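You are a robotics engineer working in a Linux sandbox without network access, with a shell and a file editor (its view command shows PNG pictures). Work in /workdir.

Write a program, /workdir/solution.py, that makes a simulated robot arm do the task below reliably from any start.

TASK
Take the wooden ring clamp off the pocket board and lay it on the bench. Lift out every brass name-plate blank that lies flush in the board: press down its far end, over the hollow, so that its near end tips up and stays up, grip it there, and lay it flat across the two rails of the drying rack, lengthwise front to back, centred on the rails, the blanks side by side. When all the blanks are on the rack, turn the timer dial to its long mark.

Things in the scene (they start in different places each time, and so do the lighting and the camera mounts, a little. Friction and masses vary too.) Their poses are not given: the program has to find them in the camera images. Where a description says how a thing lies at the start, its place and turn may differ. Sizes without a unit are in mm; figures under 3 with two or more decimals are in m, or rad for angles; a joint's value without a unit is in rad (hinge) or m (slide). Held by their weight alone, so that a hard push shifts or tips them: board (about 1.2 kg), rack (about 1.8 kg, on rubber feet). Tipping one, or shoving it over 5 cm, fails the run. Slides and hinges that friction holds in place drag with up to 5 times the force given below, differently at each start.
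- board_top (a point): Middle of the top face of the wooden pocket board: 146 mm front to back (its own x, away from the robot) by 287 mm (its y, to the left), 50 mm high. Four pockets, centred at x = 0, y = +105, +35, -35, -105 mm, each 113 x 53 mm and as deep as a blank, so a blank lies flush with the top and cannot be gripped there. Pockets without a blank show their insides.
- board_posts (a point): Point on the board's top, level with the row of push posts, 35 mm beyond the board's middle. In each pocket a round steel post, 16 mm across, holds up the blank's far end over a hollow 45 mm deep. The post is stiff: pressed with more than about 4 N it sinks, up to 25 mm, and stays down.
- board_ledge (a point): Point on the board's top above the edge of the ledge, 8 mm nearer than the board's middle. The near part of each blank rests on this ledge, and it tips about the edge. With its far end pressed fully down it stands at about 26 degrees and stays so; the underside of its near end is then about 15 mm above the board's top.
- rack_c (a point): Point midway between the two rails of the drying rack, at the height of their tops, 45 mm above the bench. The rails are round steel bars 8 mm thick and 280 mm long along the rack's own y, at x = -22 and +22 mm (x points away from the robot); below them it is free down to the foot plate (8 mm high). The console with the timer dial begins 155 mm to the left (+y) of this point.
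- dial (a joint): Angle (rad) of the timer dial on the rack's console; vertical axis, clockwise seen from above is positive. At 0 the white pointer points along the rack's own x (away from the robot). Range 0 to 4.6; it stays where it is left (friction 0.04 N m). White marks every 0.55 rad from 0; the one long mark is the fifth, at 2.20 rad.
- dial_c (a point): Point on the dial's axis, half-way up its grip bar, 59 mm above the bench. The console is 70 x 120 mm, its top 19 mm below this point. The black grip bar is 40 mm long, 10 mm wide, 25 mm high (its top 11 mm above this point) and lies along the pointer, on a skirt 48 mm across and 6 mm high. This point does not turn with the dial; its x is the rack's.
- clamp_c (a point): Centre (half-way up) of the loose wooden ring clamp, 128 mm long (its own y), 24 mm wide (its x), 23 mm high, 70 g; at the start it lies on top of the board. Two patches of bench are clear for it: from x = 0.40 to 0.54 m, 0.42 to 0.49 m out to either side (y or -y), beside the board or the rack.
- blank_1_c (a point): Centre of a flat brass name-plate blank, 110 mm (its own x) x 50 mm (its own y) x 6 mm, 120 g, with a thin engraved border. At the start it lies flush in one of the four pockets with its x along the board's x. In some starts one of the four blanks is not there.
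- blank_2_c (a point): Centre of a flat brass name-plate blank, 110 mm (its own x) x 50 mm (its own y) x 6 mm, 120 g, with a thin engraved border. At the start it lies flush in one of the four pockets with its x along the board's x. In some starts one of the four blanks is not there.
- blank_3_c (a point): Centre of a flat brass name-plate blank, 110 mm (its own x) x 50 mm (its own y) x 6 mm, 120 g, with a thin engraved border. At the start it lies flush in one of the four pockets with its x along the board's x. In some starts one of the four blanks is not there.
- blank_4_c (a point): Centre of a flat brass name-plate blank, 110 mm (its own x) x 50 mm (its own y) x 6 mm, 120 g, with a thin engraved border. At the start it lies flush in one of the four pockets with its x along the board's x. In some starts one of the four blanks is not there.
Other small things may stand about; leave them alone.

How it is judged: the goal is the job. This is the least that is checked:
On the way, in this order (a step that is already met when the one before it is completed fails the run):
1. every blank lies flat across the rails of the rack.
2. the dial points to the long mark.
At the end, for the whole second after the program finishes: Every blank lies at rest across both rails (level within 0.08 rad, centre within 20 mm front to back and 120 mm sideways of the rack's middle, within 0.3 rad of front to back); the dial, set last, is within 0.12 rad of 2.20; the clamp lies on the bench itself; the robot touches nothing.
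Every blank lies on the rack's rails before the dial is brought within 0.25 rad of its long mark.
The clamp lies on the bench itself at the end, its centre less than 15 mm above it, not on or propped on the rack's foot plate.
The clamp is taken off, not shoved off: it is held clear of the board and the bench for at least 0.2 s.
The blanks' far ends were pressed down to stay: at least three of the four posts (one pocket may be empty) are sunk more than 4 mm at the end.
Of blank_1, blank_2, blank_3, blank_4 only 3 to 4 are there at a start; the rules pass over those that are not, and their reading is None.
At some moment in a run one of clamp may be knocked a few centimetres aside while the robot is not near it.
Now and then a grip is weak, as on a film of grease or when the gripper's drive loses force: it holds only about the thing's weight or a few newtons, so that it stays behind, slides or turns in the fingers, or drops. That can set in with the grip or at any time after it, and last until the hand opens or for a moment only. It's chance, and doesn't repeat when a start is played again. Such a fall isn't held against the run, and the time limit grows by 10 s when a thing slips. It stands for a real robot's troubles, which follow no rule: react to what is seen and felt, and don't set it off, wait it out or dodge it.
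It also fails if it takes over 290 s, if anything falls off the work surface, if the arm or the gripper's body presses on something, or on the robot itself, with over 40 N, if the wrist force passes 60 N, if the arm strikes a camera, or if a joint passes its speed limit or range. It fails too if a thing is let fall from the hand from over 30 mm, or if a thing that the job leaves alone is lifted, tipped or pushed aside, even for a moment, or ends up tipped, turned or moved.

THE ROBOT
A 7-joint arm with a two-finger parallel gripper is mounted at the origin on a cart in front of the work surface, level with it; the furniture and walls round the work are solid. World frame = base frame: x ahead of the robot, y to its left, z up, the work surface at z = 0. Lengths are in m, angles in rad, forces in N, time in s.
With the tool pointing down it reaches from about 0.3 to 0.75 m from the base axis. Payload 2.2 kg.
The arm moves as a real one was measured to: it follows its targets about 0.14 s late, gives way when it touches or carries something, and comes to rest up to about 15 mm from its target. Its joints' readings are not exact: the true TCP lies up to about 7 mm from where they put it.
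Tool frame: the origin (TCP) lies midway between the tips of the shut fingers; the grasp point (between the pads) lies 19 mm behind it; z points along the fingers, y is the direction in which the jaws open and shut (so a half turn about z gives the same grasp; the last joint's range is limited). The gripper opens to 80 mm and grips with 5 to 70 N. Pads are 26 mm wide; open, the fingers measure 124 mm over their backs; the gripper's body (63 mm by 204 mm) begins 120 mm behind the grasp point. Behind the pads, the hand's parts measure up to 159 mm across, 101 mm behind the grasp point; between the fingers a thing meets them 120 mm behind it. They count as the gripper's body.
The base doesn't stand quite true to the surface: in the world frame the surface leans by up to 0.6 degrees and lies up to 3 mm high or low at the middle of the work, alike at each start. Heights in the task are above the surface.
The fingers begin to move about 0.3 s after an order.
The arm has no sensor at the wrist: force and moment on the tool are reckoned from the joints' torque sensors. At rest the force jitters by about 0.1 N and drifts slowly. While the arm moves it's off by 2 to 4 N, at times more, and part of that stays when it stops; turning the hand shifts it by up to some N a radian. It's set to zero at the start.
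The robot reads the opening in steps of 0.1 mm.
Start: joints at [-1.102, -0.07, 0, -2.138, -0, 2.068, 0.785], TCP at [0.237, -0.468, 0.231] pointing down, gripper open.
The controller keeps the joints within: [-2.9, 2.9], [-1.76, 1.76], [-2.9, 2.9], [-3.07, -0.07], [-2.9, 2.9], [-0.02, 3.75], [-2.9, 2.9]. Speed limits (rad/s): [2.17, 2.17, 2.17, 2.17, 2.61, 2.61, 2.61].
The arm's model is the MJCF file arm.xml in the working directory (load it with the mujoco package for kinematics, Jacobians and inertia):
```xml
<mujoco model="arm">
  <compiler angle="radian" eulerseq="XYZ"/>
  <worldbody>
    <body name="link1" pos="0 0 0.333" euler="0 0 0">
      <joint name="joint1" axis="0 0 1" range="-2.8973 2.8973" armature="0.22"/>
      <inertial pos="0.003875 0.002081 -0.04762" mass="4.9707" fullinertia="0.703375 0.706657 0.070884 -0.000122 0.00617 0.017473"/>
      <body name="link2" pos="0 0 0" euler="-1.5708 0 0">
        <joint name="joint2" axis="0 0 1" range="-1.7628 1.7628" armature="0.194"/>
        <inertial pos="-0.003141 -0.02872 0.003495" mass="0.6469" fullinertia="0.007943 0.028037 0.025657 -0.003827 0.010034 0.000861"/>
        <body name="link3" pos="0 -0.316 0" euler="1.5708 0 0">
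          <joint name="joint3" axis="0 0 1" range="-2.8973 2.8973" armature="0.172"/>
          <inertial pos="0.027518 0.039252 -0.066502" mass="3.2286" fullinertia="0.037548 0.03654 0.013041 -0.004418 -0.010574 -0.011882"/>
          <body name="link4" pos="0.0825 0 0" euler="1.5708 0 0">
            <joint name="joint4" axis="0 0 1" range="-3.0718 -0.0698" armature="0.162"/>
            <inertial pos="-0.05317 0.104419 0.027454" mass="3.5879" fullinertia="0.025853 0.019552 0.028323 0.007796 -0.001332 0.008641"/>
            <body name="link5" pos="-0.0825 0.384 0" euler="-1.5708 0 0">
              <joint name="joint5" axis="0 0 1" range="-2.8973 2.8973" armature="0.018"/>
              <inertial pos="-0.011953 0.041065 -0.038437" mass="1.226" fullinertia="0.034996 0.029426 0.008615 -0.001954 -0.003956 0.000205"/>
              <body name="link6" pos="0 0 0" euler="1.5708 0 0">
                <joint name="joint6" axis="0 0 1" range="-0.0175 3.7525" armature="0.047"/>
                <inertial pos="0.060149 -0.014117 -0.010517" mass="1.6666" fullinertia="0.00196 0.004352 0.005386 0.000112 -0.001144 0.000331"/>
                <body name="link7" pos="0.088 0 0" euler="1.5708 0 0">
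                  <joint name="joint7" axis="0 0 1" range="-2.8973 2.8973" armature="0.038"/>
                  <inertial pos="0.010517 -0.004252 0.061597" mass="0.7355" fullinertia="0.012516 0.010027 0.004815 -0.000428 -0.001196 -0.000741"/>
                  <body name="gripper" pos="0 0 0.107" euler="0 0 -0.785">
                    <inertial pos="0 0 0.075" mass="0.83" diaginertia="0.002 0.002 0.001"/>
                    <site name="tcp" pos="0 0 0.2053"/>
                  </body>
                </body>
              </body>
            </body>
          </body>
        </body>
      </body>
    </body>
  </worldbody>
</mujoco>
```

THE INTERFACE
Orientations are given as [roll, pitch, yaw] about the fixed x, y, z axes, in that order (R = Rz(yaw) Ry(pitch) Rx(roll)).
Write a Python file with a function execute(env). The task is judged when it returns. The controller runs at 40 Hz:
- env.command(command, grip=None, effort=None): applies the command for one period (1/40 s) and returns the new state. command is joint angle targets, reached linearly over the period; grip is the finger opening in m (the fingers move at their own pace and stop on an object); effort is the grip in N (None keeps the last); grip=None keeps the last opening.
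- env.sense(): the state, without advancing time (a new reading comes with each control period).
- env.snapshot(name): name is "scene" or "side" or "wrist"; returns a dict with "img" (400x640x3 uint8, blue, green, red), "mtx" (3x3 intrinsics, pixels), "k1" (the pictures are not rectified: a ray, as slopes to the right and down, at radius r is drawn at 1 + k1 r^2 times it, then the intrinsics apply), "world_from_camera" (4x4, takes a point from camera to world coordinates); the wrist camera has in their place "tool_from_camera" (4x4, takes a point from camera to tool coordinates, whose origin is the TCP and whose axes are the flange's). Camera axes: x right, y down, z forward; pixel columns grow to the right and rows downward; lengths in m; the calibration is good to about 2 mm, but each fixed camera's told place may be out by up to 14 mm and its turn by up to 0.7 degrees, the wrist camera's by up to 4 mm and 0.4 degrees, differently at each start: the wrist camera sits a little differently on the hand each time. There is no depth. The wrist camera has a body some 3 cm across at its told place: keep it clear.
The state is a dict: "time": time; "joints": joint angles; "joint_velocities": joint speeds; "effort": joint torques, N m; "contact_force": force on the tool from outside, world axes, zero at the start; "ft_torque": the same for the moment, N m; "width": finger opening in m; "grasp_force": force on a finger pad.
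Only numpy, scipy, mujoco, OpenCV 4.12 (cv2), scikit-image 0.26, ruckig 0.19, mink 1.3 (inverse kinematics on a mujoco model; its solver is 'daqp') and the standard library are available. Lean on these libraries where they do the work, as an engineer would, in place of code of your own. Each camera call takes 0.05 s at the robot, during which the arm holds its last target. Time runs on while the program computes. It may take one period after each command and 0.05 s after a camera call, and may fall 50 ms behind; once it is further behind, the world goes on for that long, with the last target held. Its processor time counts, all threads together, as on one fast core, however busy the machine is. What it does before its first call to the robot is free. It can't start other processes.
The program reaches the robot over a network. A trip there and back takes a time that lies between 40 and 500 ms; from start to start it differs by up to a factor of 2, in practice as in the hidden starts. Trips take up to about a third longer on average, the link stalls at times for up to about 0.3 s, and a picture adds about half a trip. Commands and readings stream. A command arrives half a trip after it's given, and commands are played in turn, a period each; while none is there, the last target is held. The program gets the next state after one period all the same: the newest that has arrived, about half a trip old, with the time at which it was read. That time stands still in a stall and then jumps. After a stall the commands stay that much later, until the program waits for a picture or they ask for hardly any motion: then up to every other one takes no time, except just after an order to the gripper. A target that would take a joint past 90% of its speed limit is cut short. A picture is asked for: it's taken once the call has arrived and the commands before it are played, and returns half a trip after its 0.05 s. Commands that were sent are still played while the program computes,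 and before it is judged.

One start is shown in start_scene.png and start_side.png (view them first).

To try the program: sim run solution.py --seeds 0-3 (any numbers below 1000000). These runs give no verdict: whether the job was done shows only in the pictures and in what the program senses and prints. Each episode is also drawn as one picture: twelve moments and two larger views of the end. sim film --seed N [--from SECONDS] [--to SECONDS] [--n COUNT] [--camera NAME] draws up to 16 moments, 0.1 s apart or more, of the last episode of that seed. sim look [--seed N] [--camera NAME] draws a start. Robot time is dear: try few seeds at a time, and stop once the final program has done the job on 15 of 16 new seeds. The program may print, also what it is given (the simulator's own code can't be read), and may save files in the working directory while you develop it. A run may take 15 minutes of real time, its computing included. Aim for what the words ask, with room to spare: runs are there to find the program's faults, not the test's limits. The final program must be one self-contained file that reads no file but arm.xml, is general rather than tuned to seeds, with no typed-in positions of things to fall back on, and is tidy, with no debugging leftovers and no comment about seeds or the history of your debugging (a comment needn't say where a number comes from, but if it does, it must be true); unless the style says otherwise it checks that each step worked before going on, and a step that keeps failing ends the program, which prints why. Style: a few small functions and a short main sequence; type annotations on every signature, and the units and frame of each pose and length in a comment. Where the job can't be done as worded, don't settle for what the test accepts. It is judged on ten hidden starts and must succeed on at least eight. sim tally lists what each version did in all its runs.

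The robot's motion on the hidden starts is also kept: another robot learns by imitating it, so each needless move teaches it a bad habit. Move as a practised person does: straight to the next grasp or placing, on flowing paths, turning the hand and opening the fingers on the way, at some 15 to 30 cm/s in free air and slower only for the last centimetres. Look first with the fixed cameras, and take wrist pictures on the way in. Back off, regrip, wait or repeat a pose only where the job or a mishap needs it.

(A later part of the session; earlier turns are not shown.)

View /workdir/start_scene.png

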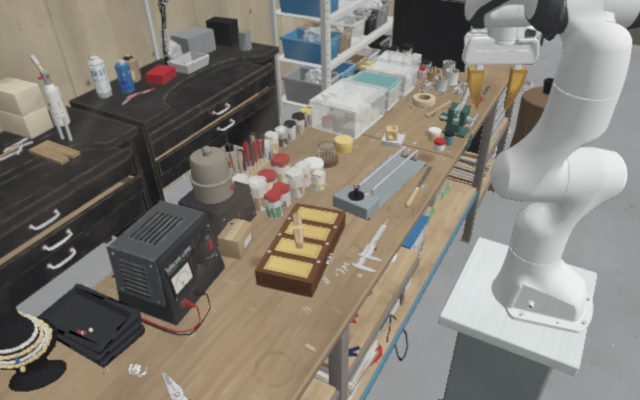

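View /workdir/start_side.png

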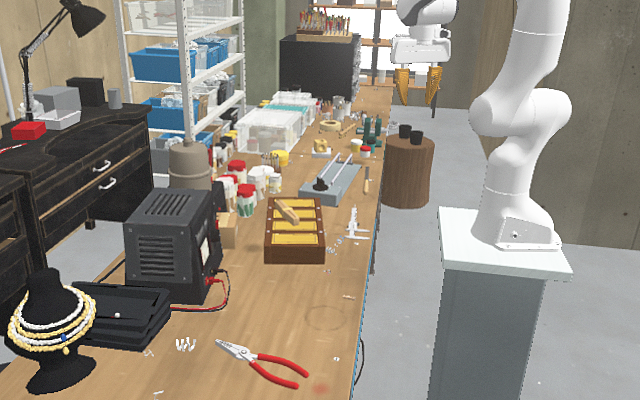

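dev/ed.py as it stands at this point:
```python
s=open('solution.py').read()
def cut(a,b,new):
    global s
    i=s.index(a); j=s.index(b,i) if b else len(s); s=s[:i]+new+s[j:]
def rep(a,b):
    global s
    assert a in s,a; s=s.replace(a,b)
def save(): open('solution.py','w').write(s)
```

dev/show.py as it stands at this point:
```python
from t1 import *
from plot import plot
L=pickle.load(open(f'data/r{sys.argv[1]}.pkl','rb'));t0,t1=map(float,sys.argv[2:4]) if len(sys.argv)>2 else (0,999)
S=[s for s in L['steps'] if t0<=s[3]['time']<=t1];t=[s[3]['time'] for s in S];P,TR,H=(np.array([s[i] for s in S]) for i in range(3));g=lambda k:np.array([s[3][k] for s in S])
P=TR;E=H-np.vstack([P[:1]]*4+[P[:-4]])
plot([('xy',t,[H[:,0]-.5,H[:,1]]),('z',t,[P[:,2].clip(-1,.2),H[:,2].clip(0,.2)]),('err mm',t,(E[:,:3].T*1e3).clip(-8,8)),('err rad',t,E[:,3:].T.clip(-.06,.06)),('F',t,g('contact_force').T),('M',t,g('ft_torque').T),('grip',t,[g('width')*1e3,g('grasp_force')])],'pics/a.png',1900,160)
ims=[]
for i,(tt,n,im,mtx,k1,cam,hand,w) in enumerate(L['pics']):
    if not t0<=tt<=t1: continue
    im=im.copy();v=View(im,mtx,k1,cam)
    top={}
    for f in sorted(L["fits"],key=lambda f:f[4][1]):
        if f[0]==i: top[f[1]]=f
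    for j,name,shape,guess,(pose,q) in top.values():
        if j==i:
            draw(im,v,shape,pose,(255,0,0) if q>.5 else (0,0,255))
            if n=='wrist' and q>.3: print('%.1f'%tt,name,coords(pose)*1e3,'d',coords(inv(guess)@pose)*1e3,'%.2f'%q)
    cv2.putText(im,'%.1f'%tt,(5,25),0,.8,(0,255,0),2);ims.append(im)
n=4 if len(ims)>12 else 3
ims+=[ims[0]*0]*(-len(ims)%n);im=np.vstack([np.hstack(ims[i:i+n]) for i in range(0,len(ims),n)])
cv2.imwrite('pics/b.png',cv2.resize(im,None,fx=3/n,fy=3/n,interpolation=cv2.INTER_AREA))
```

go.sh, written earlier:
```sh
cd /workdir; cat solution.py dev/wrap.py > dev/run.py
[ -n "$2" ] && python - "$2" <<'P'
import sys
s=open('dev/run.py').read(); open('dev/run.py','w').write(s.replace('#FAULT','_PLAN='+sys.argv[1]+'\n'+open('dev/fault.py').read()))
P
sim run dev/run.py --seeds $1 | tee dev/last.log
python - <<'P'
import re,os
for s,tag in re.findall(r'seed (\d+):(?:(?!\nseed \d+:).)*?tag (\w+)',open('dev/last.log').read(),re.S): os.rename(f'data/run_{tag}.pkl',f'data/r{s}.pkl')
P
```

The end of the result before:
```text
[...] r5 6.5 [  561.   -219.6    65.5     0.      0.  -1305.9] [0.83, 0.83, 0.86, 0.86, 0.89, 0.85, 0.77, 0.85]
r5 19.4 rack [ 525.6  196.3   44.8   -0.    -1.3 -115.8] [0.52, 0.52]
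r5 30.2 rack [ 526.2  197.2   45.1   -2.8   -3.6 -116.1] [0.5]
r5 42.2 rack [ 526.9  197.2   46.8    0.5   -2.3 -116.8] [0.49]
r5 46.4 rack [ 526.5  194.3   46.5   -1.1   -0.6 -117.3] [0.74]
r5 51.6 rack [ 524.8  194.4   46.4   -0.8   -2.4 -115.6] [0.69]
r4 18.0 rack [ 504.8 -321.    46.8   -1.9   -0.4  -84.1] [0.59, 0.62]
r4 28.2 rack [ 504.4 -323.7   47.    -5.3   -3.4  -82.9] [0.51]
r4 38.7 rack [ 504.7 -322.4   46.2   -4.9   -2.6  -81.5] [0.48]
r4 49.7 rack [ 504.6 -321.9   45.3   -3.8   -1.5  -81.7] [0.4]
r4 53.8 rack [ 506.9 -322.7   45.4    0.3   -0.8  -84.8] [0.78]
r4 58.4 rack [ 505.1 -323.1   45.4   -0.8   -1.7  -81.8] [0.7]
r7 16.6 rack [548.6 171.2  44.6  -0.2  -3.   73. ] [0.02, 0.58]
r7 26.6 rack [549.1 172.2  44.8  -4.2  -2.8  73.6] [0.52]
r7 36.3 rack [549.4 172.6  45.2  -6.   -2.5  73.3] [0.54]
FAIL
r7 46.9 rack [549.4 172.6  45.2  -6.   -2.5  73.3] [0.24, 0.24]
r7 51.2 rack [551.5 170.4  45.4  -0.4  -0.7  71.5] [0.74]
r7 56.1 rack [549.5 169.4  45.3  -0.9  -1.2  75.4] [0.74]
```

```bash
cd /workdir; PYTHONPATH=dev python - <<'E'
from ed import *
rep('''    if share < 0.3:
        raise StepFailed(f"the wrist camera does not find the {name}")
    return pose
''','''    if share < 0.3 and rough:
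        raise StepFailed(f"the wrist camera does not find the {name}")
    return pose if share >= 0.3 else guess
''')
rep('''    return (flat, flat_share) if flat_share > share - 0.06 else (pose, share)''','''    tilted = share > flat_share + 0.06 and any(abs(coords(pose)[3:5]) > (0.12, 0.07))
    return (pose, share) if tilted else (flat, flat_share)''')
save()
E
bash dev/go.sh 12-13 "{2:(.3,'ease',.3),3:(.6,'weak',.5),5:(1.3,'open',.3),7:(.8,'ease',.2)}"
```

```text
seed 12: ran (37.58 s, 0.91 s of it while the program computed)
  peaks (forces smoothed over 0.04 s; joint_speed as a share of its limit): {'wrist_N': 12.68, 'joint_speed': 0.54}
  printed:
    6.4 look_for ('clamp', array([  560.5,  -208. ,    63.4,     0. ,     0. , -1210.6]), np.float64(0.84))
    10.7 remove_clamp (4, array([ 471.2, -453.4,    6.1]))
    18.8 look_for ('blank', array([ 525.3, -101.6,   43.8,    5. ,  215.7,   59.1]), np.float64(0.99))
    24.6 lay True [ 1.2  0.   0.9 -6.  -5.  -0.7]
    Stopped: the blank slipped and cannot be found
    tag 61f1880d
seed 13: ran (55.2 s, 0.62 s of it while the program computed)
  peaks (forces smoothed over 0.04 s; joint_speed as a share of its limit): {'wrist_N': 14.88, 'joint_speed': 0.66}
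  printed:
    7.7 remove_clamp (4, array([ 470.7, -453.7,    6.9]))
    17.5 lay True [  3.7   1.2   1.1  -0.9 -41.2   0.2]
    27.6 lay True [  1.5   0.5   2.1   6.  -21.7  -1.5]
    36.8 lay True [ 0.9  0.7  1.5  5.2  0.2 -0.4]
    45.3 lay False [  28.  -341.8   -3.7    2.6  233.8  134.5]
    46.5 look_for ('blank', array([ 527.4,  104.7,   48.6,    0. ,    0. , -146.6]), np.float64(0.99))
    49.3 read_dial 0.558
    53.8 read_dial 2.215
    tag 8f937d54
seed 12 drawn, picture: /workdir/pics/film_41_12.png
seed 13 drawn, picture: /workdir/pics/film_41_13.png
2 run
```

```bash
cd /workdir; cp data/r12.pkl data/d12.pkl; python dev/show.py 13 12 48 | grep brass; cp pics/a.png pics/c.png; python dev/show.py 12 22 38; sim film --seed 12 --from 31.5 --to 34 --n 8 --camera wrist;  cp pics/$(ls -t pics | head -1) pics/f.png
```

View /workdir/pics/b.png

View /workdir/pics/c.png

```text
16.1 brass [ 535.9  307.    68.1    0.9  480.  -131.5] d [ -0.6  -0.5  -9.2   6.1 127.   -8.3] 0.97
17.5 brass [ 552.4  312.3   48.7    0.   -45.7 -124.5] d [  3.7   1.2   1.1  -0.9 -41.2   0.2] 0.98
26.2 brass [ 540.1  242.7   87.2   -8.5   40.1 -134.1] d [ 0.6 -0.5 -3.4 -6.6 40.6 -8.3] 0.93
27.6 brass [ 542.3  245.6   49.7    3.2  -25.2 -126. ] d [  1.5   0.5   2.1   6.  -21.7  -1.5] 0.95
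35.5 brass [ 531.2  176.6   92.4  -12.   -67.9 -138.4] d [  0.3  -0.6   2.1  -5.8 -70.3 -13.3] 0.94
36.8 brass [ 533.8  178.7   49.7    2.6   -4.4 -125.2] d [ 0.9  0.7  1.5  5.2  0.2 -0.4] 0.95
45.3 brass [ 527.6  104.6   50.4    7.6   12.2 -145.4] d [  13.6   -5.5  -26.1   18.3 -333.2  -21.5] 0.90
46.5 brass [ 527.4  104.7   49.6   14.4   -8.5 -146.6] d [  -0.1    0.     0.1   14.4 -258.5   -0. ] 0.99
23.2 brass [ 530.4  353.9   93.9  -22.2  -11.8 -113.6] d [ -2.4  -0.7   2.7 -19.2 -15.  -16.8] 0.89
23.2 grey_paint [518.8 253.3  45.9  -1.7  -1.5 -98.5] d [-4.2 -1.1  0.4 -1.7 -1.5 -3. ] 0.56
24.6 brass [530.  354.7  49.6  -7.7  -6.5 -99.2] d [ 1.2  0.   0.9 -6.  -5.  -0.7] 0.93
27.6 walnut [ 530.  -208.    52.7    3.4   -5.8   61.8] d [-0.2 -0.1  1.3  3.4 -5.8 -2.7] 0.88
34.8 brass [575.7 160.8  10.5 110.6  12.8 -27.2] d [   0.5   10.3    5.8 -589.4    6.2  -12.5] 0.47
34.8 walnut [ 527.1 -203.2   52.1   -0.5   -1.1   53.8] d [-2.7  5.  -0.5 -0.5 -1.1 -8. ] 0.48
34.8 grey_paint [519.5 254.   45.9  -3.1  -1.6 -99.7] d [ 0.6  0.7  0.  -3.1 -1.6 -1.3] 0.56
36.0 brass [ 588.9  190.2   16.     3.8 -184.8 1550.6] d [-3.1 -0.1  2.4 10.3 65.1 25.7] 0.47
36.0 walnut [ 525.5 -202.5   52.    -0.1   -0.4   51.3] d [-1.6  0.8 -0.1 -0.1 -0.4 -2.5] 0.52
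36.0 grey_paint [518.9 253.5  46.2   0.4  -0.1 -97.5] d [-0.6 -0.5  0.3  0.4 -0.1  2.2] 0.64
picture: /workdir/pics/part_1_12.png
```

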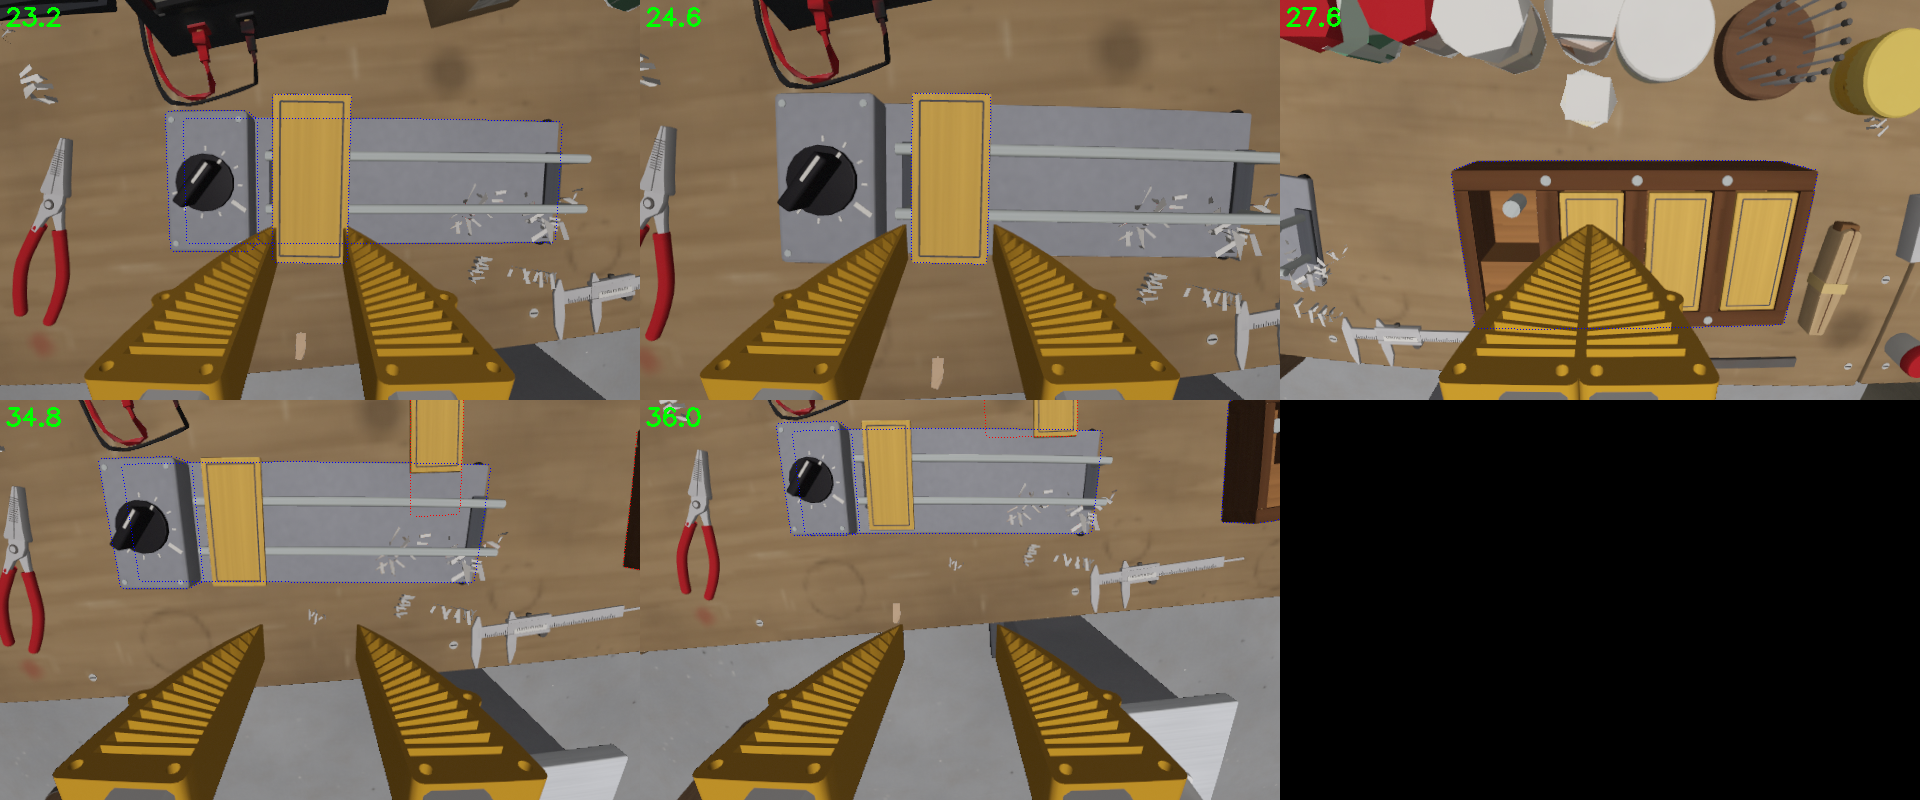

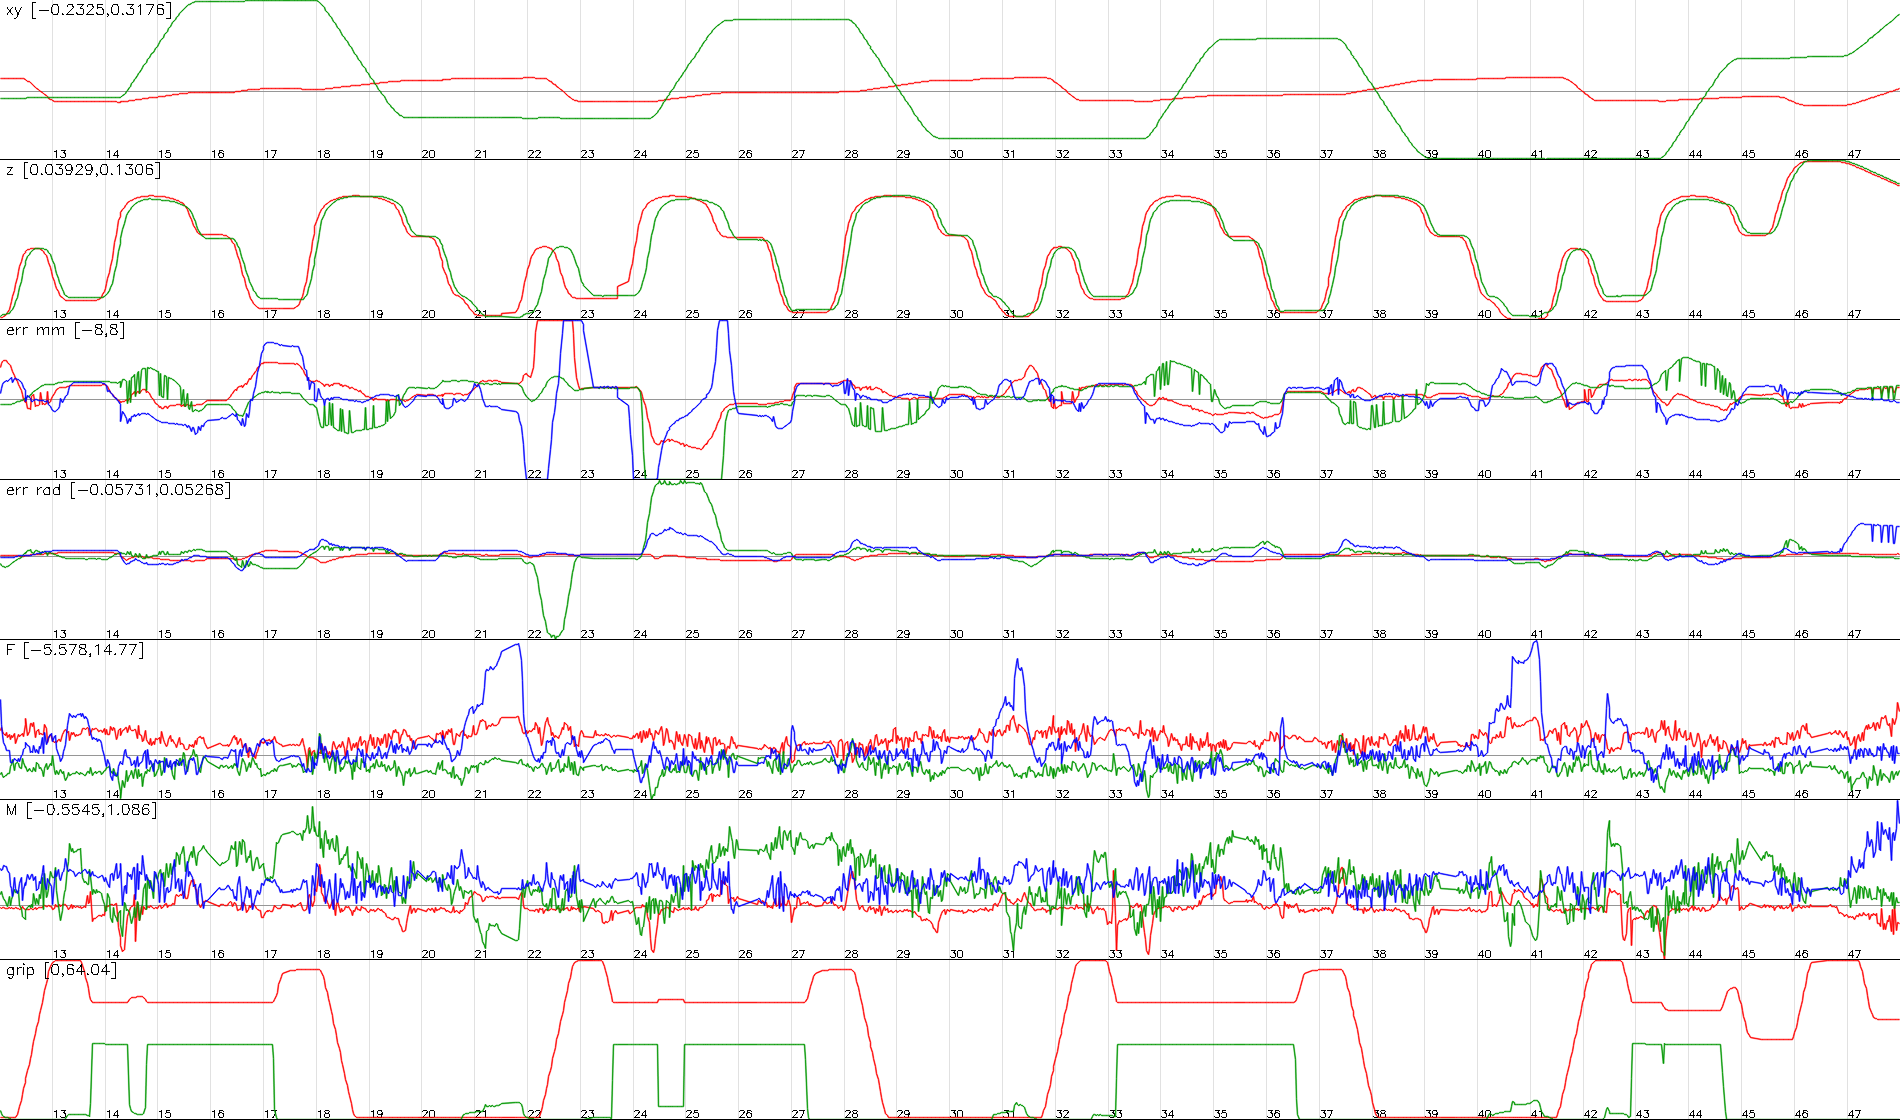

